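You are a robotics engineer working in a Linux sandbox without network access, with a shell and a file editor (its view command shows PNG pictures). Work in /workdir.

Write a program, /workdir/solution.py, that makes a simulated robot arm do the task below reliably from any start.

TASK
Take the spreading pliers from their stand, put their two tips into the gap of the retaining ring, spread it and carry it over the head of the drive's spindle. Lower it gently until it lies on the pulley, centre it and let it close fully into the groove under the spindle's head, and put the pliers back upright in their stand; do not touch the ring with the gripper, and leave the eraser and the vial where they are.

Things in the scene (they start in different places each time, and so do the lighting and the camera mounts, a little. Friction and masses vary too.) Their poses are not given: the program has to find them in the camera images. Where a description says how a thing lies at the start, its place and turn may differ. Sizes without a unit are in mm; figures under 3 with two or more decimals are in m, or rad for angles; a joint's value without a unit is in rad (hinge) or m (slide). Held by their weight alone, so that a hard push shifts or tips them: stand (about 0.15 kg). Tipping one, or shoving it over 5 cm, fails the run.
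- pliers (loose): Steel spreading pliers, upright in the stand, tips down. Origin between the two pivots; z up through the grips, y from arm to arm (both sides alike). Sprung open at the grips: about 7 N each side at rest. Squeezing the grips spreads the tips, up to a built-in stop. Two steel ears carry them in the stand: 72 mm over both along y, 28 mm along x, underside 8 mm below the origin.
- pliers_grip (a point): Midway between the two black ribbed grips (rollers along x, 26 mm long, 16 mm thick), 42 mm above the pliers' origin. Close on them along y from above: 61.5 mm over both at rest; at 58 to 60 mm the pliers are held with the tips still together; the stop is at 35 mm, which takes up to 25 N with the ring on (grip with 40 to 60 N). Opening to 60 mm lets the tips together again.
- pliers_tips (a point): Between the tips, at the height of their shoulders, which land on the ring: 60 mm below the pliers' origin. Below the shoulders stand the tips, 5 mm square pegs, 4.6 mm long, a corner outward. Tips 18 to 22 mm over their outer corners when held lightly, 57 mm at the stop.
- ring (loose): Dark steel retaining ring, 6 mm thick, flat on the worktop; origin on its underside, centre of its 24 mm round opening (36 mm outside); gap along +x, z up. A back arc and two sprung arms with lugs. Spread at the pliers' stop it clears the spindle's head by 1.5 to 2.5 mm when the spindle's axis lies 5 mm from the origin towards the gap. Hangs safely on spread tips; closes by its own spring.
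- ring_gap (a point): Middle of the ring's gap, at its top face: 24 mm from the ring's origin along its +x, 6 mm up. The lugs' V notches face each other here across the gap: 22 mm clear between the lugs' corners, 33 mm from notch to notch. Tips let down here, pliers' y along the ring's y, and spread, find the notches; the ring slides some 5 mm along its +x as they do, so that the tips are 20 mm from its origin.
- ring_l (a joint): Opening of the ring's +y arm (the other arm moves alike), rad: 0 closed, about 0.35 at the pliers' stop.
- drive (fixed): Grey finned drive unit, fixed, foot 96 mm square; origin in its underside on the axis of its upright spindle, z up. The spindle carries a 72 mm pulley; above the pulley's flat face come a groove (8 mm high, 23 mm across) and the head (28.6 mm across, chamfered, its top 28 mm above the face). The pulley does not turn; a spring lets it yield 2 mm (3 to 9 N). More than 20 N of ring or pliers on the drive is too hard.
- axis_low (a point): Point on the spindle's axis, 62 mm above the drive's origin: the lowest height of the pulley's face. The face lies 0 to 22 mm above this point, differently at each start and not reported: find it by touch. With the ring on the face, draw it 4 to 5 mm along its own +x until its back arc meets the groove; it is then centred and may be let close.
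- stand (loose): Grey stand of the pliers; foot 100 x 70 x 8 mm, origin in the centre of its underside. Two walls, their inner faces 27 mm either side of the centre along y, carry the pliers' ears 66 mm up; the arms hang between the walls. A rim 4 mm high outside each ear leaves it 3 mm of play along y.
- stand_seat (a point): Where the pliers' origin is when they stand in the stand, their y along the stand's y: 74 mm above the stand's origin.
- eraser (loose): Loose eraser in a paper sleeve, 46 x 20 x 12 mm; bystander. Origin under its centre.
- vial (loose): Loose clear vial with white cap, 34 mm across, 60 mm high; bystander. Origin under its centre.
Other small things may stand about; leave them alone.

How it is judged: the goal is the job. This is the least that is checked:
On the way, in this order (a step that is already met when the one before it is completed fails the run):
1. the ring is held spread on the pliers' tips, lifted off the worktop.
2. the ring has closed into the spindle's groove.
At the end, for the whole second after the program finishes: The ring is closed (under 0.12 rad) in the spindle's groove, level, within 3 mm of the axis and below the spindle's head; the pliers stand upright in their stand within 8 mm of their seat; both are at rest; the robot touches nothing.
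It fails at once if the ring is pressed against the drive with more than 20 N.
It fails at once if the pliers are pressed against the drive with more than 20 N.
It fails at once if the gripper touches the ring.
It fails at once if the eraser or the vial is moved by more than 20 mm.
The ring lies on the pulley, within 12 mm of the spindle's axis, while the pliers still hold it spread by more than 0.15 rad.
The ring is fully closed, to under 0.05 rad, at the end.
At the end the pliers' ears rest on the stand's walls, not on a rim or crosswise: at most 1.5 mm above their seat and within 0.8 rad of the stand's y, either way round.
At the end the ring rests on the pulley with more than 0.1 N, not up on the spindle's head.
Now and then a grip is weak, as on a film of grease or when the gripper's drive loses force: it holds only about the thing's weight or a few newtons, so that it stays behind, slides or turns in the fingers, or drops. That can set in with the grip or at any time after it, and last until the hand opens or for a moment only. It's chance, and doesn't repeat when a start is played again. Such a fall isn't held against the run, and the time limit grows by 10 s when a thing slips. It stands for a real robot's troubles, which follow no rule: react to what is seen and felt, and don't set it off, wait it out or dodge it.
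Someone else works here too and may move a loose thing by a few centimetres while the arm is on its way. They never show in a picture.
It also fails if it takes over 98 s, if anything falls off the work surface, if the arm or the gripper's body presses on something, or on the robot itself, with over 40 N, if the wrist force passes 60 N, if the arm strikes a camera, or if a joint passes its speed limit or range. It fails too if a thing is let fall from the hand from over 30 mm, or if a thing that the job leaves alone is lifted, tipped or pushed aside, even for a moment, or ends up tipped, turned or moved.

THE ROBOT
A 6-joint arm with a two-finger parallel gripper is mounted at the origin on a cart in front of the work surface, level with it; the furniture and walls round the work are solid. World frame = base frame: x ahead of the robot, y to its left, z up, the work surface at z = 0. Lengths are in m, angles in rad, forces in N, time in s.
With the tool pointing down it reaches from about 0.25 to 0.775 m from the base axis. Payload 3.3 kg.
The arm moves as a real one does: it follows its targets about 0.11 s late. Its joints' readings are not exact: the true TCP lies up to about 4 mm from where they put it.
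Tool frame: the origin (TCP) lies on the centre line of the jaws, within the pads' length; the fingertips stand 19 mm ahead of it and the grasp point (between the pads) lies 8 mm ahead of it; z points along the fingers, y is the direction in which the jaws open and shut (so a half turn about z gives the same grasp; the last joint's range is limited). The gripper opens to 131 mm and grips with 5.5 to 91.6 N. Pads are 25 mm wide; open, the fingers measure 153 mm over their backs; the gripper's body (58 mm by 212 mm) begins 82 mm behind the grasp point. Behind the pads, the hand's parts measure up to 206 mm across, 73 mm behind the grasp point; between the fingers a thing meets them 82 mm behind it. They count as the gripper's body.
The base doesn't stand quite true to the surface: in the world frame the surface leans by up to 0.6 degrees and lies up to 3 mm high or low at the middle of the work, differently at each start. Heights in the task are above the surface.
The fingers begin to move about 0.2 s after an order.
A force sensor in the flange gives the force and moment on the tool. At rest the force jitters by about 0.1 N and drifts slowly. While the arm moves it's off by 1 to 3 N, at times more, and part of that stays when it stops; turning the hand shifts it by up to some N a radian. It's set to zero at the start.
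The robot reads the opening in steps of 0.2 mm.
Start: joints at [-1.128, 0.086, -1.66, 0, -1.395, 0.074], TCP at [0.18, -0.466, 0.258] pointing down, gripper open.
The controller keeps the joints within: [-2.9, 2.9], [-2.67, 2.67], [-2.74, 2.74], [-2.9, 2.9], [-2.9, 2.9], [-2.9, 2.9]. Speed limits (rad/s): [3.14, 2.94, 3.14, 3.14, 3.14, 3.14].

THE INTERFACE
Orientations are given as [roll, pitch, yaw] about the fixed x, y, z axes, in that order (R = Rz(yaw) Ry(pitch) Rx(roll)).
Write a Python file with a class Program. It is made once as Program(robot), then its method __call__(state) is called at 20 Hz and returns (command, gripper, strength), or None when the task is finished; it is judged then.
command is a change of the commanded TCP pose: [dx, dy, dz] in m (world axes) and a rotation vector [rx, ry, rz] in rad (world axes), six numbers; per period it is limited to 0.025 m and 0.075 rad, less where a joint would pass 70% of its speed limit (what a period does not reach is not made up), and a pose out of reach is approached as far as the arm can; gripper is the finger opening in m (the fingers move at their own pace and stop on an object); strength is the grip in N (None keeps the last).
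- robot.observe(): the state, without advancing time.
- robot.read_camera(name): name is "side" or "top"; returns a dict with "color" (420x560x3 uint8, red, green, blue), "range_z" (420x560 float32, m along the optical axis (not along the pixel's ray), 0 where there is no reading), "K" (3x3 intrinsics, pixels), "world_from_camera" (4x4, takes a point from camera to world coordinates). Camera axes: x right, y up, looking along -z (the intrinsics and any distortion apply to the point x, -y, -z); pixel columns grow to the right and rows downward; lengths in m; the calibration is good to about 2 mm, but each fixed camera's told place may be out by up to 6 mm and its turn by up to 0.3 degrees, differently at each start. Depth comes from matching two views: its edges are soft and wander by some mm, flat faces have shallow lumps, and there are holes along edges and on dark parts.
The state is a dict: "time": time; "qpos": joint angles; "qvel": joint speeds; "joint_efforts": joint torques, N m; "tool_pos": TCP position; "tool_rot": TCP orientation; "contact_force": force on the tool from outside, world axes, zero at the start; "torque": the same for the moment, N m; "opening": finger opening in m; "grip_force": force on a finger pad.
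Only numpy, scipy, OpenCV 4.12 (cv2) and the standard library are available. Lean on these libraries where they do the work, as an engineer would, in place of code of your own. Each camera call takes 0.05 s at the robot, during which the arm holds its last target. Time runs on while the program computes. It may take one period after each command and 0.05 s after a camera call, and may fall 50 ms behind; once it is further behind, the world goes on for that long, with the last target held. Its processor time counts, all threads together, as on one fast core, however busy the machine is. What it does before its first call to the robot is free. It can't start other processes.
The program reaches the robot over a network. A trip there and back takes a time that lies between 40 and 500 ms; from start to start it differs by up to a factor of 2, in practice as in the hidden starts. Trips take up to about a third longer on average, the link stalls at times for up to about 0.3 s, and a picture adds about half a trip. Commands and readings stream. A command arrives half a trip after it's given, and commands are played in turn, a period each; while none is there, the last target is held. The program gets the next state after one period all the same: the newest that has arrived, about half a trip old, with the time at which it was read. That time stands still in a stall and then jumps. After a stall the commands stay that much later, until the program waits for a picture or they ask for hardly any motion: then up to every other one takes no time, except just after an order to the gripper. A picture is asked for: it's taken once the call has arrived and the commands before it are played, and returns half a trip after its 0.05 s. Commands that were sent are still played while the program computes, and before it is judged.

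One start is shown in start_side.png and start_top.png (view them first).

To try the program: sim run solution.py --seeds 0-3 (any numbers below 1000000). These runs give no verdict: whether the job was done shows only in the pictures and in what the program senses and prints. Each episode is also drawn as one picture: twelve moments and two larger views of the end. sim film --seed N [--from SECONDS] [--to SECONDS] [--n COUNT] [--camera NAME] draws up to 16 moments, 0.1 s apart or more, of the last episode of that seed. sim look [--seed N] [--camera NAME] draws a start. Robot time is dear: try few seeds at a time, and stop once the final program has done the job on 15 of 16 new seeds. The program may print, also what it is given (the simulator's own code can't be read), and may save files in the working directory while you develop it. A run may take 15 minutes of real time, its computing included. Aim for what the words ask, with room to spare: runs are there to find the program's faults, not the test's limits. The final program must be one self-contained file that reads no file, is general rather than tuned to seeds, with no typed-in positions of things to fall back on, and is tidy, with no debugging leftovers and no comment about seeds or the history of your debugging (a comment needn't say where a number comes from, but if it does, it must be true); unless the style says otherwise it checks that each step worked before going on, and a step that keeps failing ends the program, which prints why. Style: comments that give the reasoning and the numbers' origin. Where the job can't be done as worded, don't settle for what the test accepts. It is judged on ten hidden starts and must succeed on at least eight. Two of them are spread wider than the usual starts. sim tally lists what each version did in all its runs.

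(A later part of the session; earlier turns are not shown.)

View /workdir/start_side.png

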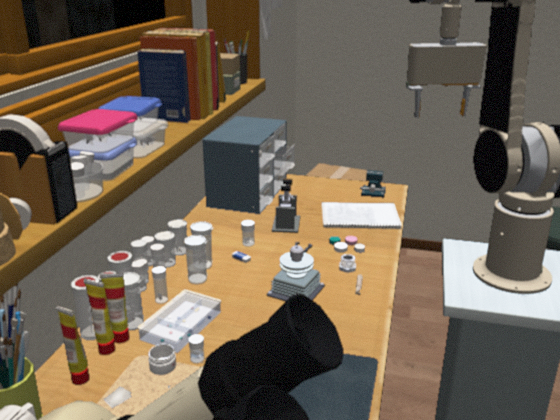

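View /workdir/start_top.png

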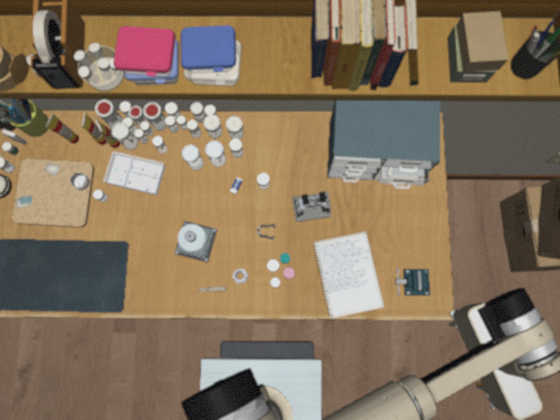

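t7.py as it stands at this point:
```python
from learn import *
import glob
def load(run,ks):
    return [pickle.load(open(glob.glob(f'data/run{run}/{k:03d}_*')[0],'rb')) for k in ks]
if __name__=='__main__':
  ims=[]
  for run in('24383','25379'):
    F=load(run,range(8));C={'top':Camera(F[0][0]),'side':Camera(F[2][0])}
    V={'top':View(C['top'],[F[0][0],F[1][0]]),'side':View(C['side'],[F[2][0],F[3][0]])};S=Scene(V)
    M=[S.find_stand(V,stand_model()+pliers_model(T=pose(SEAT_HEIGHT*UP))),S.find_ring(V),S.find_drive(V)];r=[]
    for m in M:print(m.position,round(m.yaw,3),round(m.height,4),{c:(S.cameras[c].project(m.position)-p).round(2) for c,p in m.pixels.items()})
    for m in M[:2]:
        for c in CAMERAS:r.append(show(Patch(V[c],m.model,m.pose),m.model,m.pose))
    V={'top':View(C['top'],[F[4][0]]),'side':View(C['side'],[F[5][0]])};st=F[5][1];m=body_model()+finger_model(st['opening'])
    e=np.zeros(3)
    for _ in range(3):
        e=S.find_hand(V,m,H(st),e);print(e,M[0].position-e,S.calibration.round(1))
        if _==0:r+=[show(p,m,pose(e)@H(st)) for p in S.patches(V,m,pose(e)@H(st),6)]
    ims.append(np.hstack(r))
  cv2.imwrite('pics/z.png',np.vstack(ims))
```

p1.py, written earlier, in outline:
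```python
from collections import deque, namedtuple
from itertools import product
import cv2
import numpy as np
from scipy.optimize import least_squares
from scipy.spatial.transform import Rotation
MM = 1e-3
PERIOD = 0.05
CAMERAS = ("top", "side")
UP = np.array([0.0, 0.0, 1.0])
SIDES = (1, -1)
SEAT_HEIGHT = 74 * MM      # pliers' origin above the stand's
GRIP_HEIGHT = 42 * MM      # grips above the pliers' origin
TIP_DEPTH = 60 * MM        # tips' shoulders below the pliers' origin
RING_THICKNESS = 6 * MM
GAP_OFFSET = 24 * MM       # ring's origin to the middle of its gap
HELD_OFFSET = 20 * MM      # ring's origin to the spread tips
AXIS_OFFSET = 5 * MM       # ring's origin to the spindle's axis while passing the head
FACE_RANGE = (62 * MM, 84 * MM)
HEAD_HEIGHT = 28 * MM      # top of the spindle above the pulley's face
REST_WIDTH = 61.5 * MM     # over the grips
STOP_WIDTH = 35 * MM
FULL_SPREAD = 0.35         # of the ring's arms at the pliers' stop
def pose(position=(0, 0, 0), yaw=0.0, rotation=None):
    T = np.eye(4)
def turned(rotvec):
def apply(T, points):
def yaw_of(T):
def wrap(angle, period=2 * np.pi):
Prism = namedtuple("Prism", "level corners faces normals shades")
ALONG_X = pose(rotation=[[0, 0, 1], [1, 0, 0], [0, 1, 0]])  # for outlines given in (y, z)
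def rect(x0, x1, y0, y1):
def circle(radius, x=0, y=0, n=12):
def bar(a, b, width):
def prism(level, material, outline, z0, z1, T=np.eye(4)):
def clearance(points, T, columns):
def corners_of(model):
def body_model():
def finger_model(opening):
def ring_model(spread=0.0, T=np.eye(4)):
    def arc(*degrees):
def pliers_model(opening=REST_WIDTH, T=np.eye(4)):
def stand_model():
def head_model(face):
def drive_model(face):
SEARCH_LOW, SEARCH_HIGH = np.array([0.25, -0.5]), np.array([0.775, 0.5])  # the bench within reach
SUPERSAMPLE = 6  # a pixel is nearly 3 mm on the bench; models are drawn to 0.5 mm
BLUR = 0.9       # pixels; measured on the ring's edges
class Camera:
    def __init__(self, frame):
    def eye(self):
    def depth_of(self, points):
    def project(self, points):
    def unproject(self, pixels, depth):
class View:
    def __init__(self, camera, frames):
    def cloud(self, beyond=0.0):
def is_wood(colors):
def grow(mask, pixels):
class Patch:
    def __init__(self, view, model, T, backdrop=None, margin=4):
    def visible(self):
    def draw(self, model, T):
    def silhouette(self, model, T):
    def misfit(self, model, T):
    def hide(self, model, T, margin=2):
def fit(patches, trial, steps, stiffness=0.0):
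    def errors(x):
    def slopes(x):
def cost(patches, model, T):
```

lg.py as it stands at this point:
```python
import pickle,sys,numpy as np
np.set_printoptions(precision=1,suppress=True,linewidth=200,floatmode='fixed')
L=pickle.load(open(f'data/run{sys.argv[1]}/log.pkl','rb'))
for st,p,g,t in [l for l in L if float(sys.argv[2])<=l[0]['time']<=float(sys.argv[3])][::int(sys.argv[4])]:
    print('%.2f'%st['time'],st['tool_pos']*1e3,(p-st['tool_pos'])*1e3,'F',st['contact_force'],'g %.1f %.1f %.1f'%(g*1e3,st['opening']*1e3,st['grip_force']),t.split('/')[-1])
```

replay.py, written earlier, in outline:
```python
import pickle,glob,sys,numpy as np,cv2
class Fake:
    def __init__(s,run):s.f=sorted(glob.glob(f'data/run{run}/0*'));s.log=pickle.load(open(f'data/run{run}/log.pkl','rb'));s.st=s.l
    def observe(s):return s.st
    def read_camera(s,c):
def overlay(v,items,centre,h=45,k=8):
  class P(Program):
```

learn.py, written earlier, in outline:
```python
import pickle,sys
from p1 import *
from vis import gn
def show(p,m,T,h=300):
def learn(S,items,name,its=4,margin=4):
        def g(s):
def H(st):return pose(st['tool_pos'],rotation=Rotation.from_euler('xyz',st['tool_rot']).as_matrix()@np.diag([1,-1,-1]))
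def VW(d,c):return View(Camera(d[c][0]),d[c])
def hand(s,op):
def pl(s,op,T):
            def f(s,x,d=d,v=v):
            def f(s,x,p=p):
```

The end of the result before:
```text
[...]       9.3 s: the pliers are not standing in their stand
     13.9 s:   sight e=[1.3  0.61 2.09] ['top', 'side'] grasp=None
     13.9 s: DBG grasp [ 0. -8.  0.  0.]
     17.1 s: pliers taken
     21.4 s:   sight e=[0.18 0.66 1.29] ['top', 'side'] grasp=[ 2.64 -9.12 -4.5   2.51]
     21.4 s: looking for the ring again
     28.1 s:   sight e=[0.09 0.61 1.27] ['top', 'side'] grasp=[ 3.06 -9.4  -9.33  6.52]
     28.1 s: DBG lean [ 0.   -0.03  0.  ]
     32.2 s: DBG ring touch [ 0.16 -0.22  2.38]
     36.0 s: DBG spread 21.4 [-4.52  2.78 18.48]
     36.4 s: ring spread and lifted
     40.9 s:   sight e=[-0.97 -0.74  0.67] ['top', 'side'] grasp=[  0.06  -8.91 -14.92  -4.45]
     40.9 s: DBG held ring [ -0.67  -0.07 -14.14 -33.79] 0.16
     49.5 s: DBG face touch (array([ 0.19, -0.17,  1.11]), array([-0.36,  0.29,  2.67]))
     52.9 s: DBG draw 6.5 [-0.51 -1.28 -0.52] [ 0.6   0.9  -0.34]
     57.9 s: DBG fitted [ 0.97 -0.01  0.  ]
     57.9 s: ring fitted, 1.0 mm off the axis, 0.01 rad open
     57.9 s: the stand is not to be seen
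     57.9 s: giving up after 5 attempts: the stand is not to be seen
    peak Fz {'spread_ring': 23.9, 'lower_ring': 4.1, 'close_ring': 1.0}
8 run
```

```bash
cd /workdir; cat > t11.py <<'E'
from t7 import *
import p1,os
bm=p1.best_match
def b(*a):
    r=bm(*a);print(' match %.2f'%r[0],np.array(r[1]));return r
p1.best_match=b
run='26985';F=load(run,range(4));C={'top':Camera(F[0][0]),'side':Camera(F[2][0])}
V={'top':View(C['top'],[F[0][0],F[1][0]]),'side':View(C['side'],[F[2][0],F[3][0]])};S=Scene(V);S.find_ring(V)
m=S.find_stand(V,stand_model()+pliers_model(T=pose(SEAT_HEIGHT*UP)));print(m.position,m.yaw,S.pliers_in_stand(m))
def pic(V):
    h=S.height_map(V['top'],.004)[::-1,::-1][10:90,100:220];g=cv2.resize(cv2.applyColorMap(np.clip(h/.14*255,0,255).astype(np.uint8),cv2.COLORMAP_JET),(600,400),interpolation=0)
    return np.hstack([g,cv2.resize(V['top'].color[130:250,240:420,::-1].astype(np.uint8),(600,400),interpolation=2)])
a=pic(V)
n=len(os.listdir('data/run'+run))-1;F=load(run,(n-2,n-1));V={c:View(C[c],[f[0]]) for c,f in zip(CAMERAS,F)};S.search_by_shape(V['top'],stand_model(),np.pi)
b2=pic(V);r=[]
for k in(8,12,18):
    f=load('28159',(k,))[0][0];u,v=Camera(f).project(np.array([.57,-.1,0])).astype(int);r.append(cv2.resize(f['color'][v-45:v+45,u-45:u+45,::-1],(400,400),interpolation=2))
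cv2.imwrite('pics/z.png',np.vstack([a,b2,np.hstack(r)]))
E
export OMP_NUM_THREADS=1 OPENBLAS_NUM_THREADS=1; python3 t11.py; python3 lg.py 28159 24.8 29.5 4; echo; python3 lg.py 28159 39 43.2 3
```

View /workdir/pics/z.png

```text
 match 0.94 [ 0.592  -0.114   4.1888]
 match 0.78 [ 0.542  -0.34    0.3927]
[ 0.5425 -0.3425  0.0787] 0.34923541044616885 False
 match 0.63 [ 0.542  -0.34    0.3927]
24.83 [ 568.0 -124.6  116.5] [-0.1  0.3 -2.1] F [ 1.2  2.5 -0.4] g 59.0 59.3 7.5 touch
25.03 [ 568.2 -124.6  116.0] [-0.2  0.3  2.7] F [0.2 3.4 4.1] g 59.0 59.3 8.4 float_at
25.23 [ 568.2 -124.7  115.7] [-0.3  0.3  4.2] F [-0.5  3.6  6.8] g 59.0 59.3 8.6 float_at
25.43 [ 567.9 -124.7  115.8] [-0.0  0.3  5.4] F [1.8 2.8 6.4] g 59.0 59.3 8.3 float_at
25.63 [ 567.7 -124.6  115.8] [0.3 0.3 6.5] F [3.6 2.3 5.8] g 59.0 59.3 8.2 float_at
25.82 [ 565.9 -124.6  116.8] [2.0 0.2 6.7] F [ 1.7  1.9 -1.9] g 59.0 59.3 7.3 float_at
26.03 [ 567.3 -124.8  121.6] [ 0.6  0.5 -3.9] F [ 1.5  2.3 -2.2] g 59.0 59.3 7.1 wait
26.23 [ 568.5 -124.9  122.7] [-0.6  0.5 -5.1] F [ 1.6  2.4 -2.4] g 59.0 59.3 7.1 wait
26.42 [ 569.5 -124.9  121.5] [-1.6  0.6 -3.9] F [ 1.2  2.5 -1.6] g 59.0 59.3 7.1 wait
26.63 [ 568.2 -124.8  118.9] [-0.3  0.4 -1.2] F [ 1.4  2.2 -1.7] g 59.0 59.3 7.1 wait
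26.83 [ 568.1 -124.7  118.4] [-0.2  0.4 -0.7] F [ 1.2  2.3 -1.6] g 59.0 59.3 7.1 wait
27.03 [ 568.0 -124.7  118.2] [-0.1  0.4 -0.5] F [ 1.3  2.5 -1.6] g 55.5 59.3 7.1 work_grips
27.23 [ 568.0 -124.6  118.1] [-0.7  0.8 -0.5] F [ 1.6  2.1 -1.4] g 53.0 59.3 7.1 move
27.43 [ 567.9 -124.5  118.0] [-5.0  3.1 -0.4] F [ 1.7  2.1 -1.3] g 53.0 56.4 7.5 move
27.63 [ 567.6 -121.7  116.8] [-11.4   4.3   0.8] F [4.8 0.4 7.8] g 53.0 53.5 15.0 move
27.83 [ 562.4 -117.7  116.6] [-12.7   4.1   0.9] F [ 6.0 -0.5  6.6] g 53.0 53.3 14.6 move
28.02 [ 556.0 -114.1  116.7] [-9.7  2.5  0.8] F [5.5 0.1 6.2] g 53.0 53.3 14.1 move
28.23 [ 549.8 -110.6  116.7] [-3.8 -0.8  0.8] F [ 5.1 -0.4  5.1] g 57.6 53.3 13.3 work_grips
28.43 [ 547.8 -109.8  116.7] [-1.7 -1.6  3.7] F [ 4.8 -0.1  4.6] g 59.0 53.3 13.0 move
28.62 [ 546.4 -110.3  116.5] [-0.3 -1.1 11.5] F [ 1.6  1.9 -1.9] g 59.0 56.6 7.1 move
28.83 [ 543.3 -110.8  121.2] [ 2.8 -0.7 14.5] F [ 0.9  1.9 -2.5] g 59.0 59.1 7.0 move
29.03 [ 545.4 -111.3  129.4] [ 0.6 -0.2 43.4] F [ 1.8  1.5 -1.9] g 59.0 59.1 7.0 move
29.23 [ 544.7 -111.2  147.9] [ 1.4 -0.2 76.5] F [ 1.5  2.1 -3.4] g 59.0 59.3 7.0 move
29.43 [ 545.6 -111.4  198.0] [ 0.4 -0.1 47.0] F [ 1.1  1.5 -1.6] g 59.0 59.3 7.1 move

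39.01 [ 548.1 -126.5  113.2] [-0.0  0.2 -1.6] F [ 1.7  1.9 -1.4] g 59.0 59.3 7.1 touch
39.16 [ 548.2 -126.5  112.6] [-0.1  0.2 -1.6] F [1.0 1.9 0.1] g 59.0 59.3 7.4 touch
39.31 [ 548.3 -126.6  112.1] [-0.2  0.3  1.8] F [0.9 2.1 2.3] g 59.0 59.3 7.7 float_at
39.37 [ 548.4 -126.6  111.9] [-0.3  0.3  2.9] F [0.4 2.5 4.2] g 59.0 59.3 7.9 float_at
39.61 [ 548.1 -126.6  111.9] [-0.1  0.3  3.8] F [2.4 1.5 3.7] g 59.0 59.3 7.3 float_at
39.75 [ 547.4 -126.4  112.0] [0.6 0.1 4.6] F [3.4 1.2 2.0] g 59.0 59.1 6.3 float_at
39.91 [ 546.0 -126.1  113.2] [ 2.1 -0.1 -0.1] F [ 1.5  2.0 -2.1] g 59.0 59.1 7.1 float_at
40.03 [ 547.1 -126.3  115.2] [ 1.0  0.0 -2.1] F [ 1.5  2.0 -1.8] g 59.0 59.3 7.0 wait
40.21 [ 547.7 -126.4  116.7] [ 0.4  0.1 -3.6] F [ 1.8  1.9 -1.3] g 59.0 59.3 7.1 wait
40.34 [ 548.6 -126.6  116.7] [-0.5  0.3 -3.6] F [ 1.5  1.8 -1.5] g 59.0 59.3 7.1 wait
40.50 [ 549.4 -126.8  116.6] [-1.3  0.5 -3.5] F [ 1.1  1.7 -1.7] g 59.0 59.3 7.1 wait
40.66 [ 549.2 -126.7  115.3] [-1.1  0.4 -2.2] F [ 1.6  1.6 -1.5] g 59.0 59.3 7.1 wait
40.79 [ 548.4 -126.6  114.2] [-0.4  0.3 -1.0] F [ 1.4  1.5 -1.9] g 59.0 59.3 7.1 wait
40.96 [ 548.2 -126.6  113.8] [-0.1  0.3 -0.7] F [ 1.7  2.0 -1.5] g 59.0 59.3 7.1 wait
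41.10 [ 548.2 -126.5  113.7] [-0.1  0.2 -0.6] F [ 1.5  2.2 -1.7] g 56.3 59.3 7.1 spread_ring
41.24 [ 548.1 -126.5  113.5] [-0.0  0.2 -0.4] F [ 1.2  2.0 -1.5] g 53.4 59.3 7.1 spread_ring
41.40 [ 547.9 -126.5  112.7] [0.2 0.2 0.4] F [ 1.6  1.8 -1.2] g 50.5 57.7 7.8 spread_ring
41.56 [ 548.3 -126.6  112.8] [-0.2  0.3  0.3] F [3.8 1.0 2.0] g 47.5 55.1 10.0 spread_ring
41.71 [ 549.1 -126.7  113.4] [-0.9  0.4 -0.3] F [5.0 0.4 3.3] g 44.6 52.6 10.9 spread_ring
41.85 [ 549.3 -126.7  113.9] [-1.2  0.3 -0.8] F [4.6 0.6 4.5] g 41.7 50.0 11.1 spread_ring
42.01 [ 548.6 -125.9  113.8] [-0.4 -0.4 -0.7] F [3.8 1.4 6.9] g 38.8 46.8 11.1 spread_ring
42.14 [ 548.6 -125.7  113.9] [-0.4 -0.7 -0.8] F [3.0 2.1 7.8] g 35.8 44.2 10.9 spread_ring
42.32 [ 548.5 -125.3  114.0] [-0.3 -1.1 -0.9] F [3.6 1.9 9.1] g 32.9 40.6 11.2 spread_ring
42.45 [ 549.0 -125.4  114.3] [-0.7 -1.0 -1.1] F [4.5 1.4 9.9] g 30.0 38.2 16.0 spread_ring
42.62 [ 549.7 -125.8  114.7] [-1.5 -0.7 -1.5] F [ 4.9  0.8 11.2] g 28.0 34.9 17.0 wait
42.77 [ 550.0 -125.9  114.8] [-1.8 -0.5 -0.4] F [ 5.4  0.4 10.6] g 28.0 33.3 49.0 move
42.92 [ 550.0 -125.9  114.8] [-1.8 -0.5 10.8] F [ 5.5  0.6 10.8] g 28.0 33.3 49.0 move
43.04 [ 549.3 -125.8  115.1] [-1.0 -0.7 24.2] F [5.0 0.4 2.8] g 28.0 33.3 47.7 move
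```

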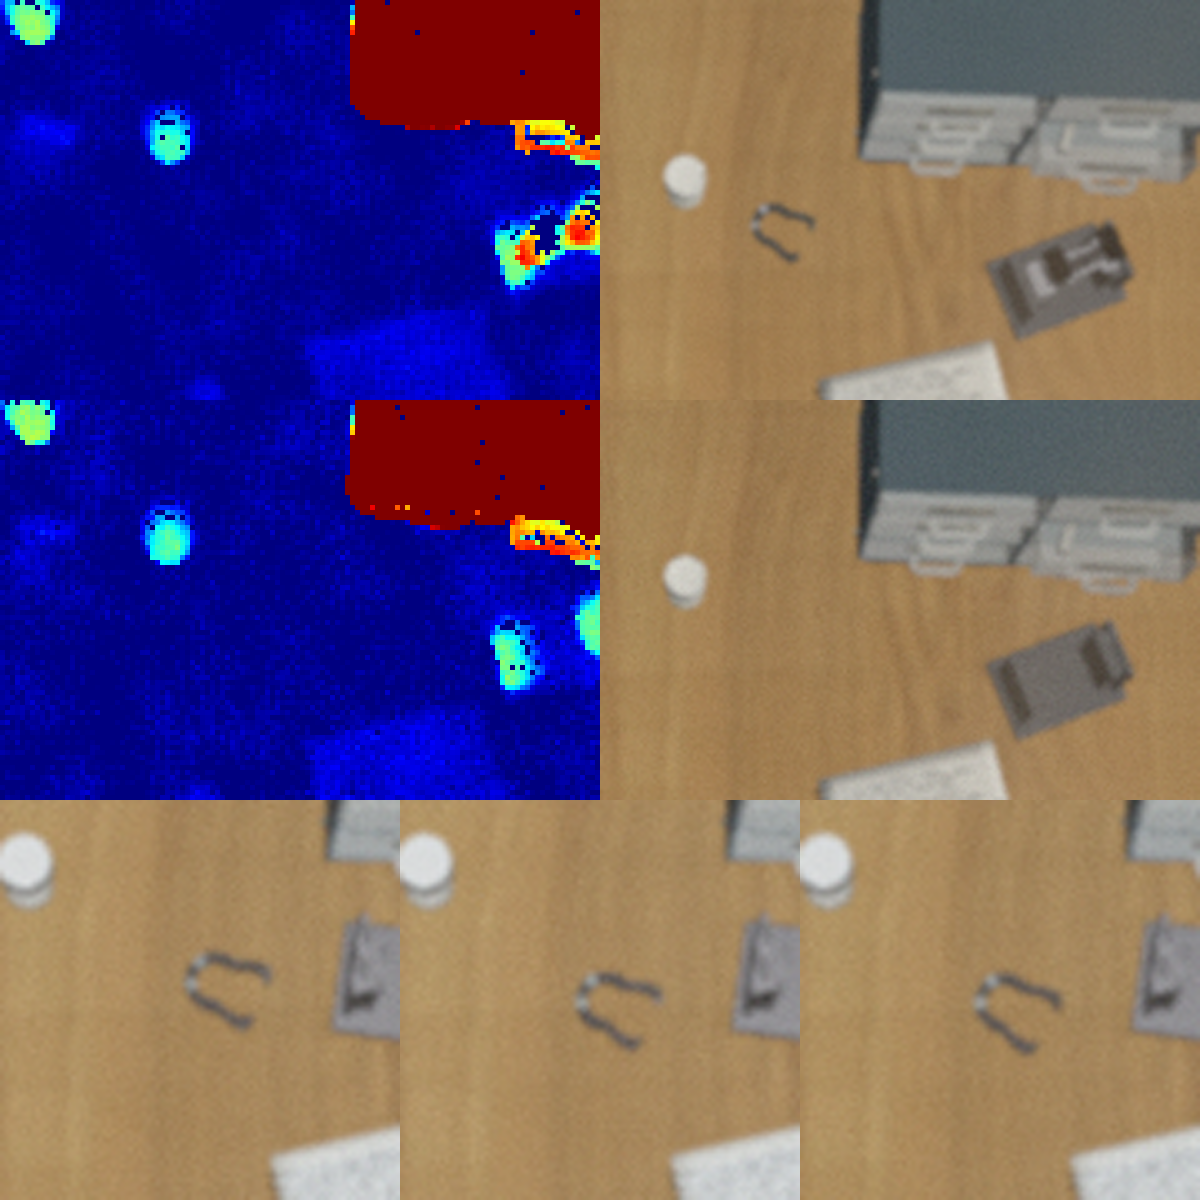

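```bash
cd /workdir; cat > t12.py <<'E'
from replay import *
import copy
out=[];run=sys.argv[1]
class P(Program):
    def say(s,t):pass
    def measure_grasp(s,v):
        g0=s.grasp.copy();super().measure_grasp(v)
        out.append(dict(views={c:(x.color,x.depth,x.camera.__dict__.copy()) for c,x in v.items()},bg=copy.deepcopy(s.scene.backdrop),hand=s.hand,g0=g0,g=s.grasp.copy(),op=s.arm.state['opening'],held=s.ring_held,turn=s.ring_turn))
        pickle.dump(out,open(f'data/sights{run}.pkl','wb'))
        P=s.load_patches(v,7);print(round(s.arm.state['time'],1),s.grasp*1e3)
        if run=='28159':
          for p in P:print('   ',np.array([cost([p],s.load_model(s.grasp+(0,0,0,d),s.ring_held),s.hand) for d in np.arange(-.1,.101,.02)]).astype(int)//1000)
r=Fake(run);p=P(r)
for l in r.log:r.st=l[0];p(l[0])
E
export OMP_NUM_THREADS=1 OPENBLAS_NUM_THREADS=1; for r in 23088 26985 24693 24383 24522 26598 24968; do python3 t12.py $r >o_$r 2>&1 & done;  python3 t12.py 28159 2>&1 | tail -32; wait; tail -qn1 o_2*
cat > t13.py <<'E'
from learn import *
def sights(run):
    for d in pickle.load(open(f'data/sights{run}.pkl','rb')):
        V={}
        for c,(col,dep,cam) in d['views'].items():
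            v=V[c]=View.__new__(View);v.color,v.depth=col,dep;v.camera=Camera.__new__(Camera);v.camera.__dict__.update(cam)
        d['V']=V;yield d
if __name__=='__main__':
  from replay import overlay,pliers_in_hand
  S=list(sights('28159'));T=list(sights('23088'));r=[]
  for d in(S[1],S[2],T[0],T[1]):
    m=pliers_model(d['op'],pliers_in_hand(d['g']));c=d['hand'][:3,3]-.06*UP
    v=View.__new__(View);v.camera=d['V']['side'].camera;v.color=d['bg']['side']
    r.append(np.vstack([overlay(d['V']['side'],[],c,22,9),overlay(d['V']['side'],[(m,d['hand'])],c,22,9),overlay(v,[],c,22,9)]))
  cv2.imwrite('pics/z.png',np.hstack(r))
E
python3 t13.py
```

View /workdir/pics/z.png

```text
13.2 [-0.12 -7.9   5.24  9.51]
    [1000  955  913  876  847  834  838  862  895  934  976]
20.0 [-0.14 -7.97  2.43 15.65]
    [551 506 465 432 408 397 403 417 441 475 514]
34.5 [  1.18  -6.03  29.91 -22.44]
    [587 555 533 520 520 530 550 575 604 638 675]
47.8 [  2.07  -5.46 118.47 -74.38]
    [123 112 109 112 125 137 153 171 184 200 219]
    [1147 1058  981  913  859  845  893  980 1078 1186 1301]
62.1 [  1.36  -5.56 134.92 -91.65]
    [473 429 386 356 338 335 349 381 419 465 515]
74.5 [  1.91  -5.39 140.84 -99.55]
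    [409 373 340 306 284 278 291 322 363 404 441]
87.5 [   0.95   -5.9   139.53 -133.96]
    [375 316 250 187 144 141 180 241 317 384 426]
    [1215 1075  933  781  642  569  640  802  987 1172 1348]
52.0 [-1.38  3.09  3.44 -3.76]
44.4 [-0.18 -6.81 -0.29  8.03]
47.9 [ 0.08  2.93 -2.68 15.22]
54.1 [ 0.21  2.99 -8.17 13.25]
47.7 [-0.14  2.53 14.12  4.57]
48.1 [-0.74  3.11  8.36  1.49]
40.9 [  0.06  -8.91 -14.92  -4.45]
```

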